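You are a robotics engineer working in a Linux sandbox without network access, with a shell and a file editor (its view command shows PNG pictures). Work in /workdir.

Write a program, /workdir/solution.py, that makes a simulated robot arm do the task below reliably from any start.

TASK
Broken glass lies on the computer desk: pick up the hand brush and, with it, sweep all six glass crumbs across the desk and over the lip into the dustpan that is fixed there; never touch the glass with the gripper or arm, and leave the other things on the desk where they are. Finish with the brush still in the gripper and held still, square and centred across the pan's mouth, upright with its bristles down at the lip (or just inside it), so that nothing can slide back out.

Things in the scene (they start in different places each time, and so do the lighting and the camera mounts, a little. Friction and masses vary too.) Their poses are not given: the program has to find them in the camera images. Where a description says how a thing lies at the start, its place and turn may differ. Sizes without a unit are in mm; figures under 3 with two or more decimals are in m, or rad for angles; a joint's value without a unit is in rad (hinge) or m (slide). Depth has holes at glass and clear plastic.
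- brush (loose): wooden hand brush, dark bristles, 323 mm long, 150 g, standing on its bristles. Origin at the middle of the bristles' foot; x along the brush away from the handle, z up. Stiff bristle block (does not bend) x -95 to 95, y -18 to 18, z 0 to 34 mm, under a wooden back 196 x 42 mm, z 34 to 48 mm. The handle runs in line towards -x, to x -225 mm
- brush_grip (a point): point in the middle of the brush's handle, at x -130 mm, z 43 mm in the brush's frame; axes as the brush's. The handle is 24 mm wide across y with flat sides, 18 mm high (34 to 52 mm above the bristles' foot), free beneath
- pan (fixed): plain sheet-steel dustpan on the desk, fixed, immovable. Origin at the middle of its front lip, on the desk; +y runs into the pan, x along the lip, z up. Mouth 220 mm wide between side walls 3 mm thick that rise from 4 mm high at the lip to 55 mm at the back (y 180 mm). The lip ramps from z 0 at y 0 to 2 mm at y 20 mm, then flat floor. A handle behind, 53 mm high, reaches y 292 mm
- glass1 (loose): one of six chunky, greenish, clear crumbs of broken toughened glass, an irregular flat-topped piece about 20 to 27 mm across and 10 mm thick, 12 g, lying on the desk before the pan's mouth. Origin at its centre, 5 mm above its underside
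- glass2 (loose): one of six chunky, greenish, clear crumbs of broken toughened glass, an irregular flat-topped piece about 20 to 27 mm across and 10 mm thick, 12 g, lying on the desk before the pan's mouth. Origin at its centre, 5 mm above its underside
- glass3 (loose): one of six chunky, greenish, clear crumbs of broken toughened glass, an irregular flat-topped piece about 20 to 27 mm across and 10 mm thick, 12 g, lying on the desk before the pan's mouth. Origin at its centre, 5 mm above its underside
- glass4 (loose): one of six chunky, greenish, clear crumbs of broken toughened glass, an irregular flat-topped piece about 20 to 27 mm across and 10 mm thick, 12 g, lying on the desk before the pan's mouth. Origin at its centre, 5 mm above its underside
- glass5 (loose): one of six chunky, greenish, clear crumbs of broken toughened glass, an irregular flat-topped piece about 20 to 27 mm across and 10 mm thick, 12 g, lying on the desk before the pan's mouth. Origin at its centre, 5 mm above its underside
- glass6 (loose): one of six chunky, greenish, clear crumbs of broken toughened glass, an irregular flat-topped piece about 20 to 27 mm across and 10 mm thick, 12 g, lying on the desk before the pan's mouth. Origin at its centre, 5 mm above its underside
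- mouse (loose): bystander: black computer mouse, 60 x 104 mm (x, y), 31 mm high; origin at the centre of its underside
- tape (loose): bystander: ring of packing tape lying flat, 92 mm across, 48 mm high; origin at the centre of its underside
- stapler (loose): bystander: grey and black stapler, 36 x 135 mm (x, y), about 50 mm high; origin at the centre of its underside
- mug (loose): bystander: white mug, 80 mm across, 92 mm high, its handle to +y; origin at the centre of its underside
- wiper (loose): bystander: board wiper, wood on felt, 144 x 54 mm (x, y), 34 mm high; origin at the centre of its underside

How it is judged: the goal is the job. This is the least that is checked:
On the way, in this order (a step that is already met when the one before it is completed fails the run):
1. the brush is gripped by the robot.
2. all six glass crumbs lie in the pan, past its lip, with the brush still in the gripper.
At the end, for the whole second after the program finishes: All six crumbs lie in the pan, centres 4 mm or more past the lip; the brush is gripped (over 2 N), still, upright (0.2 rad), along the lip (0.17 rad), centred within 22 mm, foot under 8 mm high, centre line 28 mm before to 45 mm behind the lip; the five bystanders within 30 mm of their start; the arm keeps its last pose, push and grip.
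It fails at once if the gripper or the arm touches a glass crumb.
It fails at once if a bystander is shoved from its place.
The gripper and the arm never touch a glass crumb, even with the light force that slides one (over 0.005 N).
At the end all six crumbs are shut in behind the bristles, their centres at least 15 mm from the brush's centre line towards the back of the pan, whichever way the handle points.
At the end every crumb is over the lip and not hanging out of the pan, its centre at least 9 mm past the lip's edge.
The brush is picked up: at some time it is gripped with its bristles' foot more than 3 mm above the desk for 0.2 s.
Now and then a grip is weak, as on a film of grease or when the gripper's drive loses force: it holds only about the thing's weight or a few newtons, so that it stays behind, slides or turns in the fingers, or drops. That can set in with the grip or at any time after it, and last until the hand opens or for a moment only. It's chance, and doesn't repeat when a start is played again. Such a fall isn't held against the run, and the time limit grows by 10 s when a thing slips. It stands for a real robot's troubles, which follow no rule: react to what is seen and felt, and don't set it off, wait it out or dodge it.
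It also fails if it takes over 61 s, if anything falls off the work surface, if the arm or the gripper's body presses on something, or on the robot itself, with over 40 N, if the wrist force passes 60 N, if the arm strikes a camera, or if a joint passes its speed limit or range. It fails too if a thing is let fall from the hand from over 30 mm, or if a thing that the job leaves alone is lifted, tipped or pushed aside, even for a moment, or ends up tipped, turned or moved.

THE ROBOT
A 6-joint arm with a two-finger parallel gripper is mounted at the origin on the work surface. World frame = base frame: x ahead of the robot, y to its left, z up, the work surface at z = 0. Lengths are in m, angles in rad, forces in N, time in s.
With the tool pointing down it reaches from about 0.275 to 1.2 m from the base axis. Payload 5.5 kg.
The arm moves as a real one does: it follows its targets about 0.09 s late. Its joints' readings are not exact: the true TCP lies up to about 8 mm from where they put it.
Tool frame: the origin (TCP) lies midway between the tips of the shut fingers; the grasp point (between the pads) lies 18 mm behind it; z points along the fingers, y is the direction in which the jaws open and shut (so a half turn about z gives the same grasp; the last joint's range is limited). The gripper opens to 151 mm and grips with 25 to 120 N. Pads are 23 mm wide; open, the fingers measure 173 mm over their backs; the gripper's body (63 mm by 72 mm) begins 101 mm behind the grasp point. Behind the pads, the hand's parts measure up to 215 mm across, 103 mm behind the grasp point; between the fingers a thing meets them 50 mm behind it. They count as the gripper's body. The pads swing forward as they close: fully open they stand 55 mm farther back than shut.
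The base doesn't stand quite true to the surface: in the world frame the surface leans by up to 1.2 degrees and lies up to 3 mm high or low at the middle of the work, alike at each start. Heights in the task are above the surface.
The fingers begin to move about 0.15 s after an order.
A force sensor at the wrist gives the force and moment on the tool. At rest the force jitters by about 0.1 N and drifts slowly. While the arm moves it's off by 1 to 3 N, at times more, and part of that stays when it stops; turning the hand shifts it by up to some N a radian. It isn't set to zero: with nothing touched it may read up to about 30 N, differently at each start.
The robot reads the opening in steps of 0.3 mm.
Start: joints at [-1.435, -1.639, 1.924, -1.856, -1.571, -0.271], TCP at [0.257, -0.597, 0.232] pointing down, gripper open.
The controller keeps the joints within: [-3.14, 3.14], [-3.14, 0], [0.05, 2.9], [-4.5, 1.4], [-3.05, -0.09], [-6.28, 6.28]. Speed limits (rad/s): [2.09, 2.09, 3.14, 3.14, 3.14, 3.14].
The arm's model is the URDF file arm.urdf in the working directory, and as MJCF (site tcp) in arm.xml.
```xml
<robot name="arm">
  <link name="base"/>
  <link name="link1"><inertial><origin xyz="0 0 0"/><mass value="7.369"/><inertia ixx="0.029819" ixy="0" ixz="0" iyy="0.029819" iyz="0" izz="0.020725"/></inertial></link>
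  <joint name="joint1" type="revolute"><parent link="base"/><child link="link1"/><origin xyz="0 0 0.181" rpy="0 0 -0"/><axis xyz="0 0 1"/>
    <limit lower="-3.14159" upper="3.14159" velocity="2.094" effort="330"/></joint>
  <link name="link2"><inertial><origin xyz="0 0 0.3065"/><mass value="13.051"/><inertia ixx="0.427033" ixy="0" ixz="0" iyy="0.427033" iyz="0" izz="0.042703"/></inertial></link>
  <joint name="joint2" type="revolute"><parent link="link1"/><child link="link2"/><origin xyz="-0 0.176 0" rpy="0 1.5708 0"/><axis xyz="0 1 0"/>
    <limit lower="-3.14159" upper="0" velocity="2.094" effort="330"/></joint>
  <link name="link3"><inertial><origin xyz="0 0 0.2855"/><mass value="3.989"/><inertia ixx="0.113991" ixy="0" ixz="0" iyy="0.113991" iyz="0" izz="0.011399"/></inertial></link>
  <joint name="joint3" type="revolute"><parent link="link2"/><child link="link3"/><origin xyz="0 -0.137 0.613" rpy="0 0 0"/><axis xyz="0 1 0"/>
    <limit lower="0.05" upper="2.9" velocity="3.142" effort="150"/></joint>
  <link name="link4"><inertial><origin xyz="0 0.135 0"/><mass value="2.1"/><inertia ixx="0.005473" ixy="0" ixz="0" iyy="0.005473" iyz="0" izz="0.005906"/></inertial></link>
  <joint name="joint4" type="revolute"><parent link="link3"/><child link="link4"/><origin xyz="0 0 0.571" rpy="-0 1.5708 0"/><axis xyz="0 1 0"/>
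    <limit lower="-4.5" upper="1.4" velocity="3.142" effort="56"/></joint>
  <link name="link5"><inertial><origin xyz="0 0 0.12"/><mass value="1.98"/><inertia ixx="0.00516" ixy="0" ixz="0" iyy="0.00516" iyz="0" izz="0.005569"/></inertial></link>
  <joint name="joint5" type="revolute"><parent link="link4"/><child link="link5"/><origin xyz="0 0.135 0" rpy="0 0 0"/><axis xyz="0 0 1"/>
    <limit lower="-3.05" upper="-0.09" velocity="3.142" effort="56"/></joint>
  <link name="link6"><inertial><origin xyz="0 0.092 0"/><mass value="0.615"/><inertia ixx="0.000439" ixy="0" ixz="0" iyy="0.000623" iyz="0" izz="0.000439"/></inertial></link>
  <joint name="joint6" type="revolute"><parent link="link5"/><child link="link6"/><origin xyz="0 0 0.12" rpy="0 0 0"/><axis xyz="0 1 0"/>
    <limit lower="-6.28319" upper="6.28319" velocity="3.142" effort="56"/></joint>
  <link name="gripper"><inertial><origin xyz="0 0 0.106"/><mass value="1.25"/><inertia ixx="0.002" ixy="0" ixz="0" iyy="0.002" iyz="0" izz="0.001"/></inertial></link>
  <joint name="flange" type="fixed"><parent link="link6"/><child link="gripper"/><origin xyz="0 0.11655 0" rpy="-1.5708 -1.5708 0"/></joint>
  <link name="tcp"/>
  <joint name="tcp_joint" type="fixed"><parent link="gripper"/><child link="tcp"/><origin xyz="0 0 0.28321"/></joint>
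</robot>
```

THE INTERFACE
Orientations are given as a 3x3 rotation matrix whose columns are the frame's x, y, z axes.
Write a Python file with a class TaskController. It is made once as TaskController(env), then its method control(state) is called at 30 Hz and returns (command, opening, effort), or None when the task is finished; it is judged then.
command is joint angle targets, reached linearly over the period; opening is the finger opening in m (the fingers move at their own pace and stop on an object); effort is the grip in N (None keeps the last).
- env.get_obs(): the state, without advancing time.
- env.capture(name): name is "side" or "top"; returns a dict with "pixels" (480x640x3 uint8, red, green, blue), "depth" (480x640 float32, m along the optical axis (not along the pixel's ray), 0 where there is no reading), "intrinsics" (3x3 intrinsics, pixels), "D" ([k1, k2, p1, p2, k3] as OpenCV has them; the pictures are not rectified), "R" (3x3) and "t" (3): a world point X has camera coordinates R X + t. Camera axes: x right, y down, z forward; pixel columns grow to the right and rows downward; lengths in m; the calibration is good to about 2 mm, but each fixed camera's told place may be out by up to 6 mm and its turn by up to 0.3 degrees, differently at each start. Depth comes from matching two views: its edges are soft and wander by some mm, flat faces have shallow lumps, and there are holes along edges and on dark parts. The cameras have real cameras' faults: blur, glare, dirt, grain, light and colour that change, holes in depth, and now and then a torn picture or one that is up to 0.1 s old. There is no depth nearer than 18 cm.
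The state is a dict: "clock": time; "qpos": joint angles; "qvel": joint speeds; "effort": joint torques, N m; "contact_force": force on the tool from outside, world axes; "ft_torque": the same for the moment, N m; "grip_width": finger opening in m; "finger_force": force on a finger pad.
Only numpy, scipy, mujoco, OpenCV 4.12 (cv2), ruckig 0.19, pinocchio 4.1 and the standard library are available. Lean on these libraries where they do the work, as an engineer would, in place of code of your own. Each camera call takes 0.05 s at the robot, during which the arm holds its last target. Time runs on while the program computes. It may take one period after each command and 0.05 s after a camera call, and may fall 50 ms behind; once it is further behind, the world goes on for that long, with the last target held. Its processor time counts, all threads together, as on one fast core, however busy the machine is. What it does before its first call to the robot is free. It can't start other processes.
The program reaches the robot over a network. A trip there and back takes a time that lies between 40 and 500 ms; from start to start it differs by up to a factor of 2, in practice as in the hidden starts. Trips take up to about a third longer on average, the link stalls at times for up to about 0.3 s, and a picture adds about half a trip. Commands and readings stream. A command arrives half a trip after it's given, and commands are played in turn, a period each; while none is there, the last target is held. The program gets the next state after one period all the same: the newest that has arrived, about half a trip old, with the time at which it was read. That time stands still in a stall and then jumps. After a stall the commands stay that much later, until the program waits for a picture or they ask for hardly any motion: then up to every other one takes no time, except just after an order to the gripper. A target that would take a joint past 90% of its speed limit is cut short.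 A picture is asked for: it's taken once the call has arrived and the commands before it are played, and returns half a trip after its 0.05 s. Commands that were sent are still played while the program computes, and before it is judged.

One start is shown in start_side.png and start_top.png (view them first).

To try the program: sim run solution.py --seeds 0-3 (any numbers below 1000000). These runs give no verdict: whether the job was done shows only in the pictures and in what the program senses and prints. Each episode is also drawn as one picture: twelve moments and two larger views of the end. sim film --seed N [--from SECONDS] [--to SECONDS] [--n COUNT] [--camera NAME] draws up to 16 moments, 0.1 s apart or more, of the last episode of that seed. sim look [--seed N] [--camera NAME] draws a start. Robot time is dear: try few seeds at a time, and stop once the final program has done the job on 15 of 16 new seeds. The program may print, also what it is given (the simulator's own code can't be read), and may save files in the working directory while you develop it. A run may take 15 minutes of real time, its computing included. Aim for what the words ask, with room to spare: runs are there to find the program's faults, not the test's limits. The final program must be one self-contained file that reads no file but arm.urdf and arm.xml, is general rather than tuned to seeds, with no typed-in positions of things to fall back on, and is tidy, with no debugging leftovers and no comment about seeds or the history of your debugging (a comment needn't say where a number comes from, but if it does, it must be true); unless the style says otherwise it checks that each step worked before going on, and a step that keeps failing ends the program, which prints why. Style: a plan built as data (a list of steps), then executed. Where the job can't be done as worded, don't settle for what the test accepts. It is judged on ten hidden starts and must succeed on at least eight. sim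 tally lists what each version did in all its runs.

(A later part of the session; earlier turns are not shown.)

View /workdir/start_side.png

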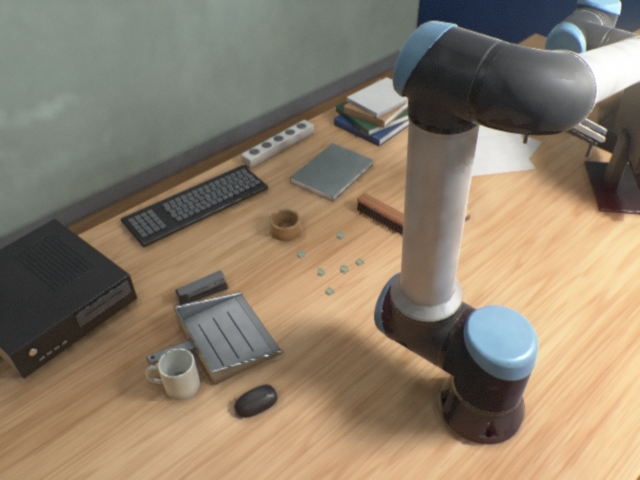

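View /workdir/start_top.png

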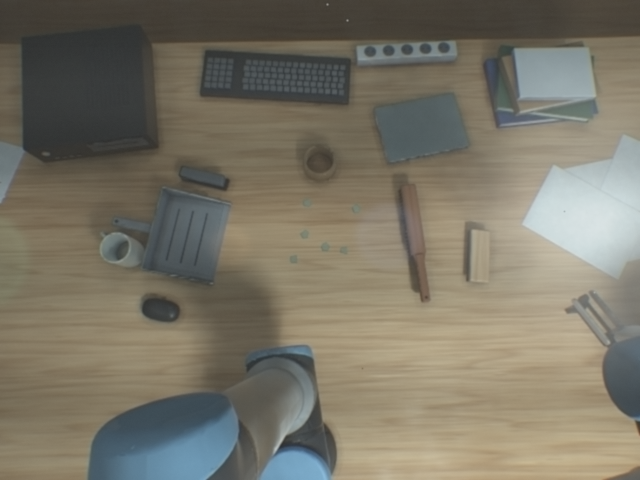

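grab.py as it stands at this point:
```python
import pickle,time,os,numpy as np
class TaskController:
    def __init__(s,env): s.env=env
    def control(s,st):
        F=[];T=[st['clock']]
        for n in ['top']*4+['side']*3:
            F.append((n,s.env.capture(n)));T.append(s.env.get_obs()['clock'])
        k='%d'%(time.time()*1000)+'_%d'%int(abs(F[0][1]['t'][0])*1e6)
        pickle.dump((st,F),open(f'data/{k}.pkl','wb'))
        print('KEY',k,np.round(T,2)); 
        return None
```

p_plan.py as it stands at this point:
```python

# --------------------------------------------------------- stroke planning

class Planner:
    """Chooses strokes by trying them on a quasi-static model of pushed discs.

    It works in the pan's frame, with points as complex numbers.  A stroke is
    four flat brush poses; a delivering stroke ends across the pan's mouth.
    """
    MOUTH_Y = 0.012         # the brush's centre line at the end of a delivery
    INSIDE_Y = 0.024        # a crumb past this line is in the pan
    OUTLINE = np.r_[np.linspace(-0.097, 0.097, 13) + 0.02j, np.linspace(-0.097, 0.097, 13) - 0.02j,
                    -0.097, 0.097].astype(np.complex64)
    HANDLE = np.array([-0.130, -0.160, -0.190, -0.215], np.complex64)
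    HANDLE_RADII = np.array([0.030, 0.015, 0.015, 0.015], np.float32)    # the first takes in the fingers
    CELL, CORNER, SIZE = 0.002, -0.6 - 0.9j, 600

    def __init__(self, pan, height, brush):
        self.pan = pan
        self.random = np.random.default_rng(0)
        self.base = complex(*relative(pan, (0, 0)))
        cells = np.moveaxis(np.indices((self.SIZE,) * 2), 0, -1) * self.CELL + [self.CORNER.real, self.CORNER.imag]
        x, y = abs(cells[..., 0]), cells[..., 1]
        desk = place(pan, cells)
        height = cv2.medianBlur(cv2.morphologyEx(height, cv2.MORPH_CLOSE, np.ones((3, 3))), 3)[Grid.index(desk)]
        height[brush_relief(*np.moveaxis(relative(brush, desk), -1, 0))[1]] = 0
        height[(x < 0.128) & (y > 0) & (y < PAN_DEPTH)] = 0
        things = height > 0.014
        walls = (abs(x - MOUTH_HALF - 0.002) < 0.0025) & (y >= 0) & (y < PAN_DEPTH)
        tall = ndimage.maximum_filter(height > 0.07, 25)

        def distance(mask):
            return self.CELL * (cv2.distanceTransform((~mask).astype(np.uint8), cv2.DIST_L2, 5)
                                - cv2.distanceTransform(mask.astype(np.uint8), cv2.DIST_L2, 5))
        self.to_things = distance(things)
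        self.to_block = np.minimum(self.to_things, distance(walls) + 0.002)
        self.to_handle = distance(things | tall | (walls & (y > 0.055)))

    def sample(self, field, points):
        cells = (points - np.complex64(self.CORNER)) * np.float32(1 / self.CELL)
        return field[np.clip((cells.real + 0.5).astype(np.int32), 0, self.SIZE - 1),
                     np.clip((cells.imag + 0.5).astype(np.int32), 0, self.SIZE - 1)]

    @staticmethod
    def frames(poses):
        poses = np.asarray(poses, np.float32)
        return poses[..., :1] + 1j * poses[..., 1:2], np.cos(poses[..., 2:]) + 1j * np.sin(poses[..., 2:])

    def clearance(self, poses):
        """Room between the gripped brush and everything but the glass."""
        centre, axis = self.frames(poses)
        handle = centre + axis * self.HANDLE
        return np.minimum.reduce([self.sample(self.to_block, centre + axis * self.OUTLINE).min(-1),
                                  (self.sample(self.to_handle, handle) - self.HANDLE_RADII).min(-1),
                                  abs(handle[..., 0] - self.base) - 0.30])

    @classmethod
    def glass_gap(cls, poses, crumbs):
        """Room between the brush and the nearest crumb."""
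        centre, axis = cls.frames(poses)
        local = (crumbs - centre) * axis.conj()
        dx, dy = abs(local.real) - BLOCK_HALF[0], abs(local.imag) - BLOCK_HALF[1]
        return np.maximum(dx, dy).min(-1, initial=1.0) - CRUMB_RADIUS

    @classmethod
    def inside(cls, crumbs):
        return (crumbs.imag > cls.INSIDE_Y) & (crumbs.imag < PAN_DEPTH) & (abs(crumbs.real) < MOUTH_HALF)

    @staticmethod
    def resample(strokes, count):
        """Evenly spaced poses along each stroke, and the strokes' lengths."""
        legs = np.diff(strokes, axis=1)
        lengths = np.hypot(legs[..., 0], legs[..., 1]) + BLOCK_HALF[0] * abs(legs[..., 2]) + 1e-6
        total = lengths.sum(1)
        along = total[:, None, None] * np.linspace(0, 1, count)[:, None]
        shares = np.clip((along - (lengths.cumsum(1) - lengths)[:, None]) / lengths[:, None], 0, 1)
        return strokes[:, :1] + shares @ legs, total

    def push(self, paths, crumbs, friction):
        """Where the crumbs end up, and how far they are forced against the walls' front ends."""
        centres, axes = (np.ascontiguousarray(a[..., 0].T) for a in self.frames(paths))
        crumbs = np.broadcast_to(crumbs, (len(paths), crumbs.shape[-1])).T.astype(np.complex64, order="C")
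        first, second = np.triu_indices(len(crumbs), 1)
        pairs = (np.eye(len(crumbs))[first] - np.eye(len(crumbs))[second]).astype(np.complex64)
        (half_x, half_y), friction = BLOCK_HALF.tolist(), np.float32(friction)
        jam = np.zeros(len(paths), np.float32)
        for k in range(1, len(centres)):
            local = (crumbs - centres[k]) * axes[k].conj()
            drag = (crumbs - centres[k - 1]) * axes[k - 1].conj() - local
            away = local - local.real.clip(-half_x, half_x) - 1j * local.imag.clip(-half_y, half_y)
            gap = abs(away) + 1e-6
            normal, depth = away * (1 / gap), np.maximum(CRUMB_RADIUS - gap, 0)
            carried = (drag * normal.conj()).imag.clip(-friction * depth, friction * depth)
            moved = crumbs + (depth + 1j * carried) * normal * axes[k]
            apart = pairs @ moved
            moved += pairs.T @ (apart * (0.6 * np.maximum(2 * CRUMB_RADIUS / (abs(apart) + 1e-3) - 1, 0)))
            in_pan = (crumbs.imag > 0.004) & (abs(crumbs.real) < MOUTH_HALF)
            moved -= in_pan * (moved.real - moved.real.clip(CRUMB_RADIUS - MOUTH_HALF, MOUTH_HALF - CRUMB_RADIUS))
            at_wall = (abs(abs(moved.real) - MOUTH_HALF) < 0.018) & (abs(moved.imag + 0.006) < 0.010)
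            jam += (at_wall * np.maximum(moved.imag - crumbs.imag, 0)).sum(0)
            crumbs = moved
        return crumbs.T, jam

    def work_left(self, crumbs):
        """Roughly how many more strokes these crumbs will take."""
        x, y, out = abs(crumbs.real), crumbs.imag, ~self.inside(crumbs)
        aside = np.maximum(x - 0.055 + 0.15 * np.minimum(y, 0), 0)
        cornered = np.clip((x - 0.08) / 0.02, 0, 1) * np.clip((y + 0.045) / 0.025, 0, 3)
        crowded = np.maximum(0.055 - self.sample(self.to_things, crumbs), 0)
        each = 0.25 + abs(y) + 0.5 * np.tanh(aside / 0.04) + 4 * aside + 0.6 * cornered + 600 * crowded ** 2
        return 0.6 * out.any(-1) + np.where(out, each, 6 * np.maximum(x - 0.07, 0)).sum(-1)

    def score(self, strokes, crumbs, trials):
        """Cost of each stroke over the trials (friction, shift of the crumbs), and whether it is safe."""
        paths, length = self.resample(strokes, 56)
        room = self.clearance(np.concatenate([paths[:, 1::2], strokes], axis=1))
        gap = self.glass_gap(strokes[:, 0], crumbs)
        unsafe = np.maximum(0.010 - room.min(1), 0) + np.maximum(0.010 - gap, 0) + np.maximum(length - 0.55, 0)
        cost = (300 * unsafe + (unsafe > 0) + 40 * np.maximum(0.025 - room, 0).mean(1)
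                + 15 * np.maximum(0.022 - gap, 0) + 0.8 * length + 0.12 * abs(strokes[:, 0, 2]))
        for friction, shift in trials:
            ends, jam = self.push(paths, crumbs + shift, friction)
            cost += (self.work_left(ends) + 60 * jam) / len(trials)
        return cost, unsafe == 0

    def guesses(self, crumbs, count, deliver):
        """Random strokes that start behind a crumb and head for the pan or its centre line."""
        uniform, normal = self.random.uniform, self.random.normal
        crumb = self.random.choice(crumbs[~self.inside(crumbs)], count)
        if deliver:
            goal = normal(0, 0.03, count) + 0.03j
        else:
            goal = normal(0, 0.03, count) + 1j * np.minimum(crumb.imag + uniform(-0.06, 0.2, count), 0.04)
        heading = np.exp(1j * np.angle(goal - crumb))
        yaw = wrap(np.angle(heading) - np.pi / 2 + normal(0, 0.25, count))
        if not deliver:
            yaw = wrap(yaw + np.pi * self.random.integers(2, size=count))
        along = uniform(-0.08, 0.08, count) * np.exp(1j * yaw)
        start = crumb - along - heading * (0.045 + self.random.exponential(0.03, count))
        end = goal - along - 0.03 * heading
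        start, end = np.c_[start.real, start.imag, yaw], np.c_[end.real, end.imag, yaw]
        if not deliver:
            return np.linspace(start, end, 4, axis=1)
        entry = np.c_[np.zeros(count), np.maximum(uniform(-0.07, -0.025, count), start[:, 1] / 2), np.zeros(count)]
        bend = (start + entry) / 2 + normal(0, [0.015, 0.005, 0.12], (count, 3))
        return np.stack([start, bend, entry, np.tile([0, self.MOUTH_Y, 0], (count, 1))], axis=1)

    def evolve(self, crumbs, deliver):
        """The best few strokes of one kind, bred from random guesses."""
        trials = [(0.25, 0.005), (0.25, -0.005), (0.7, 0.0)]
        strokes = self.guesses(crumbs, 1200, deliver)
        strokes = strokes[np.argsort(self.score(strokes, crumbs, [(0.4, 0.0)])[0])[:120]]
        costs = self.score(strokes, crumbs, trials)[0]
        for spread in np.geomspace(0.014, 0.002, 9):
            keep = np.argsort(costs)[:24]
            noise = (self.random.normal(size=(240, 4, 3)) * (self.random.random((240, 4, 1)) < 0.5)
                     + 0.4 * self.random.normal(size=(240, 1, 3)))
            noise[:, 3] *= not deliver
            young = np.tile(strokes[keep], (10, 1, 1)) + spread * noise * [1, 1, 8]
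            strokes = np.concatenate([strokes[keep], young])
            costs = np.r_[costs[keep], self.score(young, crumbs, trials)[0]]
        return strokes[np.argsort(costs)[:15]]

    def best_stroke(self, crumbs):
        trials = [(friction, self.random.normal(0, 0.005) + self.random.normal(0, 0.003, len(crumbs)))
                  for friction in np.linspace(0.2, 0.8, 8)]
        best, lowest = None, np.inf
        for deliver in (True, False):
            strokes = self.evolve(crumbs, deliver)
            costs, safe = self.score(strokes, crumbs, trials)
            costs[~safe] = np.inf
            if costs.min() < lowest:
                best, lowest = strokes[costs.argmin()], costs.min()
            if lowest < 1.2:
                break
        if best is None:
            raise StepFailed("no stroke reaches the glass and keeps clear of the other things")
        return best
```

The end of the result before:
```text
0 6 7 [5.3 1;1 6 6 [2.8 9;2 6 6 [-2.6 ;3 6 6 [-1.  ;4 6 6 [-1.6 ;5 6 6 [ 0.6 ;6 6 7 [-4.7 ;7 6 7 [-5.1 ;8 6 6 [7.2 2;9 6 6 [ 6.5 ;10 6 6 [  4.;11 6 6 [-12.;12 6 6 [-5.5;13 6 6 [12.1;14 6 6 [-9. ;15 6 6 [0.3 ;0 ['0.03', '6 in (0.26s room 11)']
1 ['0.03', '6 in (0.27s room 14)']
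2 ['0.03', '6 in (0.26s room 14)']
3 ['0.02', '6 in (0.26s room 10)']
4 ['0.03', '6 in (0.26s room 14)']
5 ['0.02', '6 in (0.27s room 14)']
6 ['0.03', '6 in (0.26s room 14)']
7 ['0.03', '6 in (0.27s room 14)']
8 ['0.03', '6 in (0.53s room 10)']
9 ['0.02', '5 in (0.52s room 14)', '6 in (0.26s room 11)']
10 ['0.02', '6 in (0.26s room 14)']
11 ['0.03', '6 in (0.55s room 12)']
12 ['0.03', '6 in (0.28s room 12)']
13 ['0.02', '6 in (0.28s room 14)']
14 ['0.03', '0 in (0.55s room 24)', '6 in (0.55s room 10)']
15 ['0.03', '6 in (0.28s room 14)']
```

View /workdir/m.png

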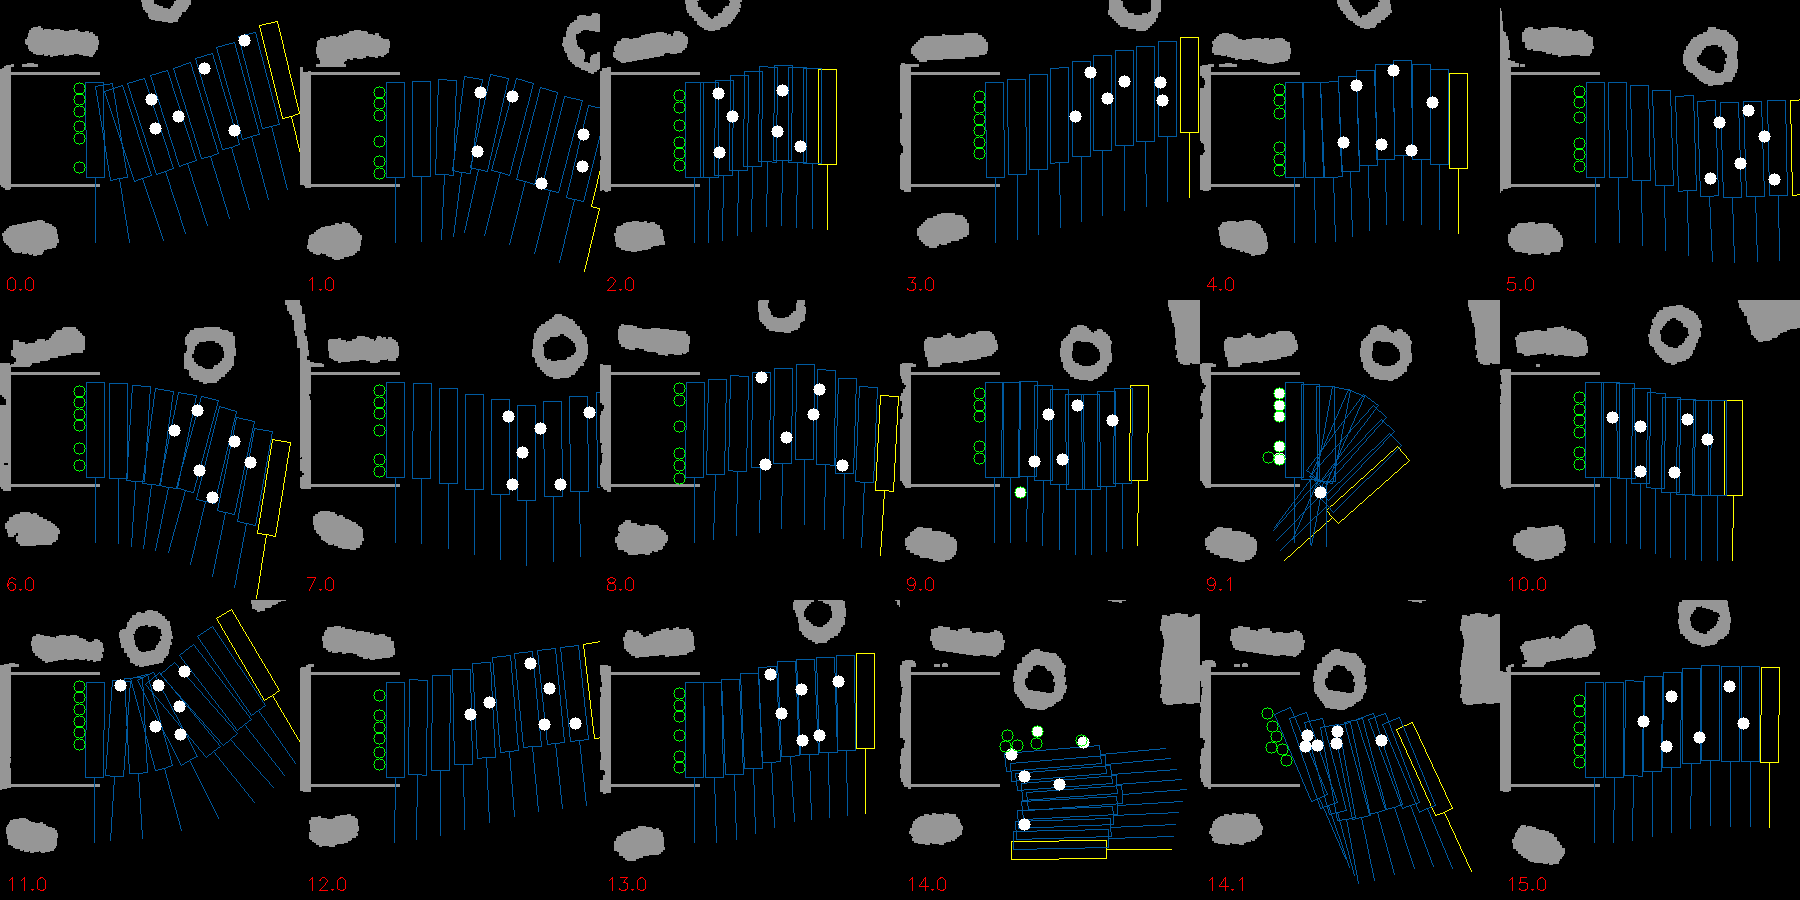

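```bash
cd /workdir; sed -i 's/MOUTH_Y = 0.012 /MOUTH_Y = 0.024 /; s/(y > 0.055)/(y > 0.068)/' p_plan.py
cat > p_arm.py <<'E'

# ------------------------------------------------------------------ motion

class Arm:
    """Moves the downward-pointing tool between poses (x, y, z, yaw) of the desk frame."""
    DOWN = np.diag([1.0, -1.0, -1.0])

    def __init__(self):
        self.model = mujoco.MjModel.from_xml_path("arm.xml")
        self.data = mujoco.MjData(self.model)
        self.site = self.model.site("tcp").id
        self.state = self.joints = self.opening = self.effort = None

    def sense(self, state):
        self.state = state
        if self.joints is None:
            self.joints, self.opening = np.array(state["qpos"], float), state["grip_width"]

    def set_desk(self, slope, middle):
        self.tilt, self.middle = lean(slope), np.r_[middle[:2], 0]
        self.pose = self.pose_at(self.joints)

    def forward(self, joints):
        self.data.qpos[:] = joints
        mujoco.mj_kinematics(self.model, self.data)
        return self.data.site_xpos[self.site].copy(), self.data.site_xmat[self.site].reshape(3, 3).copy()

    def pose_at(self, joints):
        position, axes = self.forward(joints)
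        return np.r_[(position - self.middle) @ self.tilt + self.middle, np.arctan2(axes[1, 0], axes[0, 0])]

    def command(self):
        return self.joints.copy(), self.opening, self.effort

    def reach(self, pose):
        """The command that puts the tool at a pose near the present one."""
        goal = self.tilt @ (pose[:3] - self.middle) + self.middle
        goal_axes = self.tilt @ rot("z", pose[3]) @ self.DOWN
        joints, jacobian = self.joints.copy(), np.zeros((6, 6))
        for _ in range(10):
            position, axes = self.forward(joints)
            error = np.r_[goal - position, Rotation.from_matrix(goal_axes @ axes.T).as_rotvec()]
            if abs(error).max() < 1e-6:
                self.joints, self.pose = joints, np.array(pose)
                return self.command()
            mujoco.mj_comPos(self.model, self.data)
            mujoco.mj_jacSite(self.model, self.data, jacobian[:3], jacobian[3:], self.site)
            joints = np.clip(joints + np.linalg.solve(jacobian, error), *(self.model.jnt_range + [0.03, -0.03]).T)
        raise StepFailed(f"the tool pose {np.round(pose, 3)} is out of reach")

    @staticmethod
    def profile(length, speed, acceleration):
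        """Shares of a path's length, one per period, from rest to rest."""
        request, trajectory = InputParameter(1), Trajectory(1)
        request.current_position, request.target_position = [0.0], [length]
        request.max_velocity, request.max_acceleration = [speed], [acceleration]
        request.max_jerk = [8 * acceleration]
        Ruckig(1).calculate(request, trajectory)
        times = np.linspace(0, trajectory.duration, int(trajectory.duration / PERIOD) + 2)[1:]
        return [trajectory.at_time(t)[0][0] / length for t in times]

    def follow(self, poses, speed, acceleration=1.2):
        """Move through the poses; a radian of turn counts as 0.25 m."""
        poses = np.vstack([self.pose, poses])
        along = np.r_[0, np.cumsum(np.linalg.norm(np.diff(poses, axis=0) * [1, 1, 1, 0.25], axis=1) + 1e-6)]
        for share in self.profile(along[-1], speed, acceleration):
            yield self.reach(np.array([np.interp(share * along[-1], along, column) for column in poses.T]))

    def wait(self, seconds):
        for _ in range(round(seconds / PERIOD)):
            yield self.command()

    def settle(self):
        """Wait until the readings show the arm at rest on its target."""
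        for _ in range(round(2.0 / PERIOD)):
            yield self.command()
            if abs(self.state["qpos"] - self.joints).max() < 0.002 and abs(self.state["qvel"]).max() < 0.012:
                return
        raise StepFailed("the arm does not come to rest on its target")

E
cat > exp1.py <<'E'
import pickle,time
np.set_printoptions(precision=4,suppress=True,linewidth=170)
class TaskController:
    def __init__(s,env):
        s.env=env;s.arm=Arm();s.top,s.side=Camera(env,'top'),Camera(env,'side');s.g=s.run();s.log=[];s.tag='';s.views=[]
    def control(s,st):
        s.arm.sense(st)
        c=next(s.g,None)
        s.log.append((s.tag,st,s.arm.pose.copy(),s.arm.pose_at(st['qpos'])))
        if c is None:
            k='e%d'%(s.pan[0]*1e3);print('KEY',k);pickle.dump((s.log,s.views),open(f'data/{k}.pkl','wb'))
        return c
    def view(s,b):
        for c in(s.top,s.side): c.look(3)
        s.views.append((s.tag,np.array(b),[{k:v for k,v in vars(c).items() if k!='env'} for c in(s.top,s.side)]))
    def run(s):
        a=s.arm;top,side=s.top,s.side
        top.look(3);side.look(3)
        c=np.array([p.mean(0) for p,_ in top.glass()]);c2=np.array([p.mean(0) for p,_ in side.glass()])
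        d,i=cKDTree(c).query(c2);sh=(c[i]-c2)[d<.03].mean(0);side.origin[:2]+=.6*sh;top.origin[:2]-=.4*sh;top.cloud[...,:2]-=.4*sh;c-=.4*sh
        H=top.relief()
        b=fit_edges(top,BRUSH_EDGES,fit_relief(H,brush_relief,match_relief(H,brush_relief,.26)[0]))
        s.pan=p=fit_edges(top,PAN_EDGES,fit_relief(H,pan_relief,match_relief(H,pan_relief,.31)[0]))
        a.set_desk((top.slope+side.slope)/2,top.middle);print('slope',top.slope,side.slope)
        P=Planner(p,H,b);S=P.best_stroke(relative(p,c)@[1,1j])
        dy=np.pi*np.round((a.pose[3]-b[2])/np.pi)
        T=lambda f,z:np.r_[place(f,GRIP_POINT[:2]),z+.026,f[2]+dy]
        a.opening=.07;a.effort=100;s.tag='app'
        yield from a.follow(T(b,.08),.5);yield from a.follow(T(b,0),.2);yield from a.settle();yield from a.wait(.3)
        s.tag='close';a.opening=0;yield from a.wait(1.5)
        s.tag='lift';yield from a.follow(T(b,.025),.1);yield from a.settle();yield from a.wait(.5);s.view([*b,.025])
        path=P.resample(S[None],60)[0][0];path=np.c_[place(p,path[:,:2]),path[:,2]+p[2]]
        s.tag='carry';yield from a.follow(T(path[0],.025),.3);yield from a.settle();s.view([*path[0],.025])
        def probe(f):
            s.tag='down';yield from a.follow(T(f,.006),.1);yield from a.settle();yield from a.wait(.3)
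            s.tag='probe';f0=a.state['contact_force'][2]
            for cmd in a.follow(T(f,-.006),.004):
                yield cmd
                if a.state['contact_force'][2]-f0>2.5:break
            s.tag='up';yield from a.follow(T(f,.004),.05);yield from a.wait(.4)
        yield from probe(path[0])
        s.tag='sweep';yield from a.follow([T(f,.004) for f in path],.1,.4);yield from a.settle();s.view([*path[-1],.004])
        yield from probe(path[-1])
        s.tag='away';yield from a.follow([T(path[-3],.004),T(path[-3],.07)],.15);yield from a.follow(T(b,.07),.4);yield from a.settle();s.view([*b,.07])
E
cat p_head.py p_plan.py p_arm.py > lib.py; cat lib.py exp1.py > dev.py; time sim run dev.py --seeds 1-3
```

```text
seed 1: stopped at 23.74 s: the program stopped with an error, or used up its computing time (23.74 s, 0.53 s of it while the program computed)
  peaks (forces smoothed over 0.04 s; joint_speed as a share of its limit): {'wrist_N': 11.93, 'joint_speed': 0.44}
  printed:
    Traceback (most recent call last):
      File "/workdir/dev.py", line 530, in control
        k='e%d'%(s.pan[0]*1e3);print('KEY',k);pickle.dump((s.log,s.views),open(f'data/{k}.pkl','wb'))
                                              ~~~~~~~~~~~^^^^^^^^^^^^^^^^^^^^^^^^^^^^^^^^^^^^^^^^^^^^
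    OSError: [Errno 27] File too large
    slope [-0.0025 -0.0032] [-0.0049 -0.0085]
    KEY e558
seed 2: stopped at 21.72 s: the program stopped with an error, or used up its computing time (21.72 s, 0.47 s of it while the program computed)
  peaks (forces smoothed over 0.04 s; joint_speed as a share of its limit): {'wrist_N': 13.49, 'joint_speed': 0.45}
  printed:
    Traceback (most recent call last):
      File "/workdir/dev.py", line 530, in control
        k='e%d'%(s.pan[0]*1e3);print('KEY',k);pickle.dump((s.log,s.views),open(f'data/{k}.pkl','wb'))
                                              ~~~~~~~~~~~^^^^^^^^^^^^^^^^^^^^^^^^^^^^^^^^^^^^^^^^^^^^
    OSError: [Errno 27] File too large
    slope [ 0.0021 -0.0078] [ 0.0035 -0.0055]
    KEY e553
seed 3: stopped at 23.26 s: the program stopped with an error, or used up its computing time (23.26 s, 0.47 s of it while the program computed)
  peaks (forces smoothed over 0.04 s; joint_speed as a share of its limit): {'wrist_N': 21.62, 'joint_speed': 0.45}
  printed:
    Traceback (most recent call last):
      File "/workdir/dev.py", line 530, in control
        k='e%d'%(s.pan[0]*1e3);print('KEY',k);pickle.dump((s.log,s.views),open(f'data/{k}.pkl','wb'))
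                                              ~~~~~~~~~~~^^^^^^^^^^^^^^^^^^^^^^^^^^^^^^^^^^^^^^^^^^^^
    OSError: [Errno 27] File too large
    slope [-0.0015 -0.0116] [ 0.0002 -0.0133]
    KEY e519
seed 1 drawn, picture: /workdir/pics/film_19_1.png
seed 2 drawn, picture: /workdir/pics/film_19_2.png
seed 3 drawn, picture: /workdir/pics/film_19_3.png
3 run

real	0m51.742s
user	0m0.035s
sys	0m0.008s
```

```bash
cd /workdir; ls -la data/e*; cat > r1.py <<'E'
import pickle,numpy as np,sys
np.set_printoptions(precision=3,suppress=True,linewidth=170)
def load(k):
    u=pickle._Unpickler(open(f'data/{k}.pkl','rb'))
    try:u.load()
    except Exception as e: pass
    return u.memo
if __name__=='__main__':
  for k in('e558','e553','e519'):
    L=load(k)[0];print(k,len(L));i0=[i for i,l in enumerate(L) if l[0]=='close'][0];f0=L[i0][1]['contact_force'];m0=L[i0][1]['ft_torque']
    for i,(t,st,c,p) in enumerate(L):
        n={'close':3,'probe':5,'lift':5,'up':4}.get(t,10)*(1 if k=='e558' or t in('probe',) else 2)
        if i>=i0 and i%n==0: print('%6s %.2f'%(t,st['clock']),'z %.1f %.1f'%(c[2]*1e3-26,p[2]*1e3-26),(st['contact_force']-f0).round(1),st['ft_torque']-m0,'%.1f %.1f'%(st['grip_width']*1e3,st['finger_force']))
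E
python r1.py
```

View /workdir/pics/film_19_1.png

```text
-rw-r--r-- 1 agent agent 67108864 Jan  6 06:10 data/e519.pkl
-rw-r--r-- 1 agent agent 67108864 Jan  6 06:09 data/e553.pkl
-rw-r--r-- 1 agent agent 67108864 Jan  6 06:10 data/e558.pkl
e558 583
 close 4.04 z 0.0 0.0 [-0.1  0.1  0. ] [-0.011  0.002 -0.005] 70.1 0.0
 close 4.14 z 0.0 0.1 [ 0.   0.1 -0. ] [-0.005  0.003 -0.003] 70.1 0.0
 close 4.24 z 0.0 -0.0 [ 0.1  0.1 -0.2] [-0.015 -0.01  -0.001] 63.8 0.0
 close 4.34 z 0.0 -0.0 [ 0.1 -0.1 -0.4] [-0.01  -0.011  0.002] 47.8 0.0
 close 4.44 z 0.0 0.0 [ 0.1 -0.1 -0.1] [-0.003  0.001 -0.003] 31.6 0.0
 close 4.54 z 0.0 0.4 [-3.9 -0.3 13.2] [0.4   0.962 0.071] 18.7 102.4
 close 4.64 z 0.0 0.6 [-2.3  1.8 11.2] [0.764 0.62  0.053] 18.7 101.7
 close 4.74 z 0.0 0.6 [-2.   1.6 10.9] [0.736 0.606 0.053] 18.7 101.6
 close 4.84 z 0.0 0.6 [-2.2  1.6 10.8] [0.738 0.605 0.054] 18.7 101.6
 close 4.94 z 0.0 0.6 [-1.9  1.9 10.9] [0.731 0.601 0.051] 18.7 101.6
 close 5.04 z 0.0 0.6 [-2.3  1.8 11.1] [0.732 0.607 0.057] 18.7 101.6
 close 5.14 z 0.0 0.6 [-2.2  1.6 11. ] [0.737 0.61  0.058] 18.7 101.7
 close 5.24 z 0.0 0.6 [-2.6  1.7 11. ] [0.741 0.61  0.055] 18.7 101.7
 close 5.34 z 0.0 0.6 [-2.2  1.7 10.9] [0.73  0.599 0.056] 18.7 101.7
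 close 5.44 z 0.0 0.6 [-2.1  1.7 11.2] [0.732 0.602 0.05 ] 18.7 101.7
  lift 5.58 z 3.4 0.6 [-2.3  1.6 10.9] [0.726 0.59  0.052] 18.7 101.7
  lift 5.74 z 18.9 3.0 [-0.4  0.4 -2.7] [ 0.011  0.157 -0.004] 18.7 102.5
  lift 5.91 z 25.0 17.1 [-0.7  0.6 -1.2] [-0.024  0.122 -0.002] 18.7 102.5
  lift 6.08 z 25.0 24.9 [ 0.2 -0.5 -0.4] [-0.027  0.109 -0.005] 18.7 102.5
  lift 6.24 z 25.0 25.0 [ 0.  -0.3 -1.1] [-0.02   0.125 -0.005] 18.7 102.5
  lift 6.41 z 25.0 24.9 [-0.2 -0.3 -1.1] [-0.021  0.122 -0.008] 18.7 102.5
  lift 6.58 z 25.0 24.9 [-0.3 -0.1 -1. ] [-0.028  0.123 -0.005] 18.7 102.5
 carry 7.66 z 25.0 24.9 [-0.2 -3.3 -0.6] [-0.401  0.01  -0.019] 18.7 102.5
 carry 7.99 z 25.0 24.8 [-0.9  1.9  0.3] [0.35  0.226 0.006] 18.7 102.5
  down 9.08 z 21.4 24.9 [ 0.1 -0.4 -1. ] [-0.014  0.129 -0.   ] 18.7 102.5
  down 9.42 z 6.0 8.4 [-0.2 -0.1 -2.7] [ 0.     0.141 -0.01 ] 18.7 102.5
  down 9.75 z 6.0 5.9 [ 0.3 -0.5 -0.7] [-0.022  0.115  0.   ] 18.7 102.5
 probe 9.92 z 5.7 5.9 [ 0.2 -0.6 -0.9] [-0.013  0.113 -0.007] 18.7 102.5
 probe 10.08 z 5.0 5.6 [ 0.6 -0.5 -0.7] [-0.015  0.123 -0.008] 18.7 102.5
 probe 10.25 z 4.4 5.0 [ 0.4 -0.6 -0.9] [-0.015  0.124 -0.008] 18.7 102.5
 probe 10.42 z 3.7 4.3 [ 0.3 -0.3 -1. ] [-0.014  0.117 -0.005] 18.7 102.5
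 probe 10.58 z 3.0 3.6 [ 0.4 -0.4 -0.9] [-0.018  0.125 -0.004] 18.7 102.5
 probe 10.75 z 2.4 3.0 [ 0.4 -0.3 -1. ] [-0.019  0.119 -0.015] 18.7 102.5
 probe 10.92 z 1.7 2.3 [ 0.5 -0.3 -1. ] [-0.012  0.12  -0.008] 18.7 102.5
 probe 11.08 z 1.1 1.7 [ 0.  -0.3 -0.6] [-0.009  0.118 -0.008] 18.7 102.5
    up 11.28 z 1.9 1.0 [-1.1 -0.   4.5] [0.193 0.57  0.009] 18.7 103.2
    up 11.42 z 4.0 1.4 [ 0.3 -0.4 -2. ] [-0.027  0.144 -0.017] 18.7 102.5
    up 11.55 z 4.0 3.6 [ 0.4 -0.6 -0.4] [-0.02   0.103 -0.006] 18.7 102.5
    up 11.68 z 4.0 3.9 [ 0.3 -0.7 -1.3] [-0.004  0.127 -0.004] 18.7 102.5
    up 11.82 z 4.0 3.9 [ 0.3 -0.6 -1.3] [-0.015  0.128 -0.007] 18.7 102.5
 sweep 12.08 z 4.0 3.9 [ 0.4 -1.3 -1.6] [-0.125  0.136 -0.014] 18.7 102.5
 sweep 12.42 z 4.0 3.9 [-0.3 -1.2 -0. ] [-0.03   0.136 -0.003] 18.7 102.5
 sweep 12.75 z 4.0 3.9 [-0.6 -1.5 -0.3] [-0.047  0.131 -0.016] 18.7 102.5
 sweep 13.08 z 4.0 3.9 [-0.2  0.4 -1.2] [-0.037  0.131 -0.01 ] 18.7 102.5
 sweep 13.42 z 4.0 3.9 [-0.2 -1.2 -1.5] [-0.054  0.122 -0.012] 18.7 102.5
 sweep 13.75 z 4.0 3.8 [ 0.9 -1.2 -0.8] [-0.084  0.141 -0.013] 18.7 102.5
 sweep 14.08 z 4.0 3.9 [ 0.9 -1.1 -0.9] [-0.151  0.147 -0.029] 18.7 102.5
 sweep 14.42 z 4.0 3.9 [-0.3 -0.8 -1.6] [-0.066  0.145 -0.015] 18.7 102.5
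 sweep 14.75 z 4.0 3.9 [ 0.6 -1.1 -1.6] [-0.087  0.139 -0.03 ] 18.7 102.5
 sweep 15.08 z 4.0 3.9 [ 0.5 -1.2 -0.6] [-0.096  0.118 -0.031] 18.7 102.6
 sweep 15.42 z 4.0 3.9 [ 0.7 -1.  -0.2] [-0.115  0.123 -0.028] 18.7 102.6
 sweep 15.75 z 4.0 3.9 [ 0.  -0.6 -2.1] [-0.331  0.081 -0.04 ] 18.7 102.5
 sweep 16.08 z 4.0 3.9 [-0.4 -1.4 -1.9] [-0.128  0.12  -0.031] 18.7 102.5
 sweep 16.42 z 4.0 3.9 [-0.2 -0.3 -1.2] [-0.15   0.101 -0.038] 18.7 102.5
 sweep 16.75 z 4.0 3.9 [-0.5  0.5 -0.6] [-0.028  0.135 -0.02 ] 18.7 102.5
  down 17.89 z 4.4 3.9 [-0.2 -0.4 -0.9] [-0.074  0.127 -0.012] 18.7 102.5
  down 18.23 z 6.0 5.9 [-0.  -0.5 -0.7] [-0.076  0.124 -0.009] 18.7 102.5
 probe 18.56 z 5.7 5.9 [-0.  -0.7 -1.2] [-0.074  0.128 -0.014] 18.7 102.5
 probe 18.73 z 5.0 5.6 [ 0.  -0.7 -0.9] [-0.072  0.13  -0.013] 18.7 102.5
 probe 18.89 z 4.4 5.0 [ 0.  -0.6 -0.9] [-0.075  0.119 -0.012] 18.7 102.5
 probe 19.05 z 3.7 4.3 [ 0.2 -0.3 -1.1] [-0.077  0.127 -0.019] 18.7 102.5
 probe 19.23 z 3.0 3.6 [ 0.2 -0.8 -1. ] [-0.129  0.119 -0.024] 18.7 102.5
 probe 19.39 z 2.4 2.9 [ 0.4 -0.8 -1.2] [-0.123  0.114 -0.028] 18.7 102.5
 probe 19.56 z 1.7 2.3 [ 0.2 -0.7 -1.1] [-0.123  0.115 -0.029] 18.7 102.5
    up 19.69 z 2.5 1.9 [-1.3 -0.9  4.2] [-0.192  0.427 -0.032] 18.7 103.3
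    up 19.82 z 4.0 2.1 [ 0.6 -0.6 -0.4] [-0.074 -0.035 -0.019] 18.7 102.7
    up 19.96 z 4.0 3.6 [-0.  -0.2 -0.6] [-0.07   0.118 -0.013] 18.7 102.6
    up 20.09 z 4.0 3.9 [ 0.2 -0.3 -1.3] [-0.067  0.132 -0.008] 18.7 102.6
    up 20.23 z 4.0 3.9 [ 0.1 -0.2 -0.9] [-0.064  0.127 -0.01 ] 18.7 102.6
  away 20.56 z 16.6 3.9 [-0.4  1.  -1.2] [0.216 0.179 0.001] 18.7 102.6
  away 20.89 z 63.5 38.3 [-0.8 -2.1 -1.4] [-0.071  0.12  -0.008] 18.7 102.6
  away 21.23 z 70.0 69.9 [ 0.1 -0.2 -1.3] [-0.031  0.127 -0.009] 18.7 102.6
  away 21.56 z 70.0 69.9 [-1.   1.1 -1.3] [0.362 0.163 0.011] 18.7 102.6
  away 21.88 z 70.0 69.9 [-1.1 -1.3 -0.9] [-0.051  0.125 -0.009] 18.7 102.5
  away 22.23 z 70.0 70.0 [ 1.5 -0.3 -1.3] [-0.045  0.138 -0.006] 18.7 102.5
  away 22.56 z 70.0 70.0 [ 1.5 -0.6 -0.7] [-0.214  0.108 -0.019] 18.7 102.5
  away 22.89 z 70.0 70.0 [ 0.8 -1.1 -1.1] [-0.296  0.087 -0.013] 18.7 102.5
e553 508
 close 4.17 z 0.0 -0.0 [-0.2 -0.1 -0.5] [-0.003 -0.005 -0.002] 70.1 0.0
 close 4.37 z 0.0 0.0 [ 0.1 -0.2 -0.5] [-0.008 -0.007 -0.002] 65.0 0.0
 close 4.57 z 0.0 0.0 [-0.7 -0.9  0. ] [-0.229  0.151 -0.013] 33.1 0.1
 close 4.73 z 0.0 0.7 [-1.2  1.7 12.2] [ 0.491  0.32  -0.002] 19.0 100.5
 close 4.97 z 0.0 0.7 [-1.2  1.4 11.7] [0.455 0.262 0.002] 19.0 100.5
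 close 5.17 z 0.0 0.7 [-1.2  1.8 11.7] [0.455 0.251 0.002] 19.0 100.5
 close 5.37 z 0.0 0.8 [-1.1  1.5 11.6] [0.464 0.25  0.009] 19.0 100.5
 close 5.58 z 0.0 0.7 [-1.1  1.4 11.8] [0.456 0.259 0.   ] 19.0 100.5
  lift 5.71 z 3.4 0.8 [-0.9  1.4 11.9] [0.452 0.239 0.01 ] 19.0 100.5
  lift 6.04 z 25.0 17.0 [-0.4  0.8 -1.4] [ 0.064  0.161 -0.009] 18.7 101.5
  lift 6.37 z 25.0 24.8 [ 0.3 -0.  -2.3] [ 0.073  0.166 -0.001] 18.7 101.5
  lift 6.71 z 25.0 24.8 [ 0.3 -0.3 -2.5] [ 0.068  0.158 -0.002] 18.7 101.5
 carry 8.22 z 25.0 24.8 [-1.1  0.9 -2.2] [0.292 0.313 0.016] 18.7 101.6
  down 9.62 z 6.0 13.8 [-0.2 -0.2 -3. ] [ 0.033  0.189 -0.001] 18.7 101.5
 probe 10.22 z 5.6 5.8 [-0.   0.2 -2.5] [ 0.047  0.195 -0.009] 18.7 101.5
 probe 10.39 z 4.9 5.5 [-0.2  0.4 -2.2] [ 0.042  0.199 -0.009] 18.7 101.5
 probe 10.56 z 4.2 4.9 [ 0.   0.2 -2.4] [ 0.036  0.192 -0.006] 18.7 101.5
 probe 10.72 z 3.6 4.2 [ 0.2  0.5 -2.4] [ 0.039  0.196 -0.005] 18.7 101.5
 probe 10.89 z 2.9 3.6 [-0.  0. -2.] [0.046 0.199 0.   ] 18.7 101.5
 probe 11.05 z 2.2 2.9 [ 0.1  0.1 -2.2] [0.041 0.194 0.002] 18.7 101.5
 probe 11.22 z 1.6 2.2 [ 0.2 -0.  -2. ] [ 0.039  0.176 -0.002] 18.7 101.5
 probe 11.39 z 0.9 1.6 [-0.4 -0.1 -1.6] [ 0.039  0.132 -0.005] 18.7 101.6
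    up 11.59 z 4.0 1.3 [-0.4  0.6  3.1] [0.268 0.168 0.018] 18.7 102.4
    up 11.86 z 4.0 3.9 [ 0.2  0.  -2. ] [0.045 0.199 0.002] 18.7 101.5
 sweep 12.39 z 4.0 3.9 [-0.3 -0.5 -2. ] [-0.092  0.25  -0.016] 18.7 101.5
 sweep 13.06 z 4.0 3.8 [ 0.5 -0.1 -2.1] [ 0.028  0.152 -0.007] 18.7 101.5
 sweep 13.72 z 4.0 3.9 [-0.6 -0.2 -2.9] [ 0.01   0.194 -0.018] 18.7 101.5
 sweep 14.38 z 4.0 3.9 [ 0.5 -0.4 -3.1] [-0.039  0.196 -0.026] 18.7 101.5
 sweep 15.05 z 4.0 3.8 [-0.2 -0.1 -2.1] [-0.036  0.207 -0.024] 18.7 101.5
  down 16.59 z 6.0 5.0 [ 0.1  0.1 -1.9] [0.014 0.209 0.001] 18.7 101.5
 probe 17.09 z 5.4 5.8 [-0.1 -0.  -2.2] [0.008 0.203 0.018] 18.7 101.5
 probe 17.26 z 4.8 5.4 [-0.1  0.4 -2.2] [ 0.017  0.206 -0.015] 18.7 101.5
 probe 17.43 z 4.1 4.8 [-0.3  0.2 -2.5] [ 0.019  0.202 -0.001] 18.7 101.5
 probe 17.60 z 3.4 4.1 [ 0.2  0.1 -2.2] [ 0.013  0.201 -0.012] 18.7 101.5
 probe 17.77 z 2.8 3.5 [-0.   0.1 -2.5] [-0.03   0.198 -0.032] 18.7 101.6
 probe 17.93 z 2.1 2.8 [-0.4 -0.  -1.6] [-0.057  0.156 -0.022] 18.7 101.6
    up 18.06 z 3.6 2.7 [-2.   0.5  5.8] [-0.018  0.705 -0.036] 18.7 102.6
    up 18.32 z 4.0 3.8 [ 0.1  0.3 -1.8] [-0.006  0.192  0.005] 18.7 101.6
  away 18.60 z 4.0 3.9 [ 0.   0.4 -2.4] [-0.006  0.209  0.007] 18.7 101.5
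  away 19.27 z 69.9 37.6 [-0.6 -0.5 -5. ] [ 0.04   0.329 -0.016] 18.7 101.5
  away 19.93 z 70.0 69.8 [-0.3  2.2 -3.3] [0.396 0.178 0.016] 18.7 101.4
  away 20.59 z 70.0 69.9 [ 0.2 -1.6 -3. ] [-0.405  0.188 -0.034] 18.7 101.4
e519 545
 close 4.13 z 0.0 -0.0 [ 0.   0.1 -0.1] [0.002 0.007 0.001] 70.1 0.0
 close 4.33 z 0.0 0.1 [-0.3  0.2 -0.4] [-0.004 -0.001  0.001] 55.7 0.0
 close 4.53 z 0.0 -0.0 [-2.  -0.6  7. ] [-0.044  0.707  0.113] 23.8 7.4
 close 4.73 z 0.0 0.7 [-1.4  1.4 10.5] [0.507 0.247 0.044] 18.5 102.5
 close 4.93 z 0.0 0.7 [-1.3  1.3 10.3] [0.504 0.247 0.051] 18.5 102.5
 close 5.13 z 0.0 0.7 [-1.2  1.2 10.4] [0.5   0.246 0.04 ] 18.5 102.5
 close 5.34 z 0.0 0.7 [-1.4  1.4 10.2] [0.498 0.254 0.04 ] 18.5 102.5
  lift 5.67 z 9.3 0.8 [1.3 0.1 6.6] [ 0.091 -0.545  0.019] 18.2 102.5
  lift 5.99 z 25.0 20.5 [-0.4  0.5 -0.3] [ 0.011  0.133 -0.004] 18.2 103.1
  lift 6.33 z 25.0 24.9 [ 0.2  0.2 -1.5] [0.012 0.137 0.001] 18.2 103.1
 carry 6.67 z 25.0 24.9 [ 0.5  0.2 -1.1] [0.003 0.139 0.001] 18.2 103.1
 carry 8.34 z 25.0 24.8 [ 0.2  0.5 -0.7] [0.276 0.122 0.018] 18.2 103.1
  down 9.94 z 6.0 15.2 [ 0.1 -0.4 -0.6] [-0.012  0.132 -0.   ] 18.2 103.1
 probe 10.60 z 5.4 5.9 [ 0.2  0.1 -1.4] [-0.005  0.14   0.004] 18.2 103.1
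 probe 10.78 z 4.8 5.4 [ 0.   0.1 -1.6] [-0.012  0.143  0.001] 18.2 103.1
 probe 10.94 z 4.1 4.8 [ 0.3 -0.2 -1.3] [-0.005  0.146 -0.003] 18.2 103.1
 probe 11.08 z 3.4 4.2 [ 0.4  0.3 -1.7] [-0.002  0.142 -0.002] 18.2 103.1
 probe 11.28 z 2.8 3.5 [ 0.1  0.1 -1.4] [-0.005  0.14  -0.002] 18.2 103.1
 probe 11.45 z 2.1 3.0 [-0.1  0.4 -1.4] [-0.003  0.149  0.003] 18.2 103.1
 probe 11.61 z 1.5 2.3 [ 0.1  0.2 -1.5] [-0.009  0.145 -0.   ] 18.2 103.1
    up 11.80 z 3.0 1.7 [-1.6  0.7  4.5] [0.226 0.528 0.014] 18.2 103.9
    up 12.07 z 4.0 3.6 [ 0.2 -0.3 -1.4] [-0.009  0.142 -0.004] 18.2 103.1
 sweep 12.62 z 4.0 3.9 [ 0.7 -0.6 -1.6] [-0.129  0.118 -0.001] 18.2 103.1
 sweep 13.28 z 4.0 3.9 [-0.3 -1.5 -1.5] [-0.029  0.144 -0.006] 18.2 103.1
 sweep 13.94 z 4.0 3.9 [-0.5 -0.1 -1.4] [-0.046  0.151  0.007] 18.2 103.2
 sweep 14.61 z 4.0 3.9 [ 0.1 -0.7 -1.4] [-0.083  0.135 -0.032] 18.2 103.1
 sweep 15.28 z 4.0 4.0 [ 0.2 -2.1 -1.2] [-0.432  0.    -0.041] 18.2 103.1
 sweep 15.94 z 4.0 3.9 [ 0.6 -0.5 -1.7] [-0.086  0.131 -0.028] 18.2 103.1
 sweep 16.61 z 4.0 4.0 [ 0.  -0.5  0.4] [-0.26   0.078 -0.037] 18.2 103.3
  down 18.18 z 4.4 5.2 [ 1.1 -2.9 13.9] [-1.436 -0.757 -0.14 ] 18.2 105.5
 probe 18.84 z 5.8 6.1 [ 0.7 -0.1  0.1] [-0.089 -0.07  -0.018] 18.2 103.4
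    up 19.11 z 4.1 5.8 [-1.4 -0.1  6.7] [-0.11   0.582 -0.017] 18.2 104.3
    up 19.37 z 4.0 5.2 [-4.5 -0.2 20.7] [-0.114  1.263 -0.01 ] 18.2 106.5
  away 20.18 z 63.2 36.0 [ 0.4 -0.9 -2.6] [-0.043  0.135 -0.006] 18.2 103.3
  away 20.84 z 70.0 69.8 [ 0.2  1.3 -0.1] [0.389 0.228 0.018] 18.2 103.3
  away 21.51 z 70.0 70.0 [0.1 1.8 0.1] [-0.003  0.145 -0.003] 18.2 103.3
  away 22.18 z 70.0 69.9 [ 0.5 -2.3 -1.2] [-0.409  0.069 -0.016] 18.2 103.3
```

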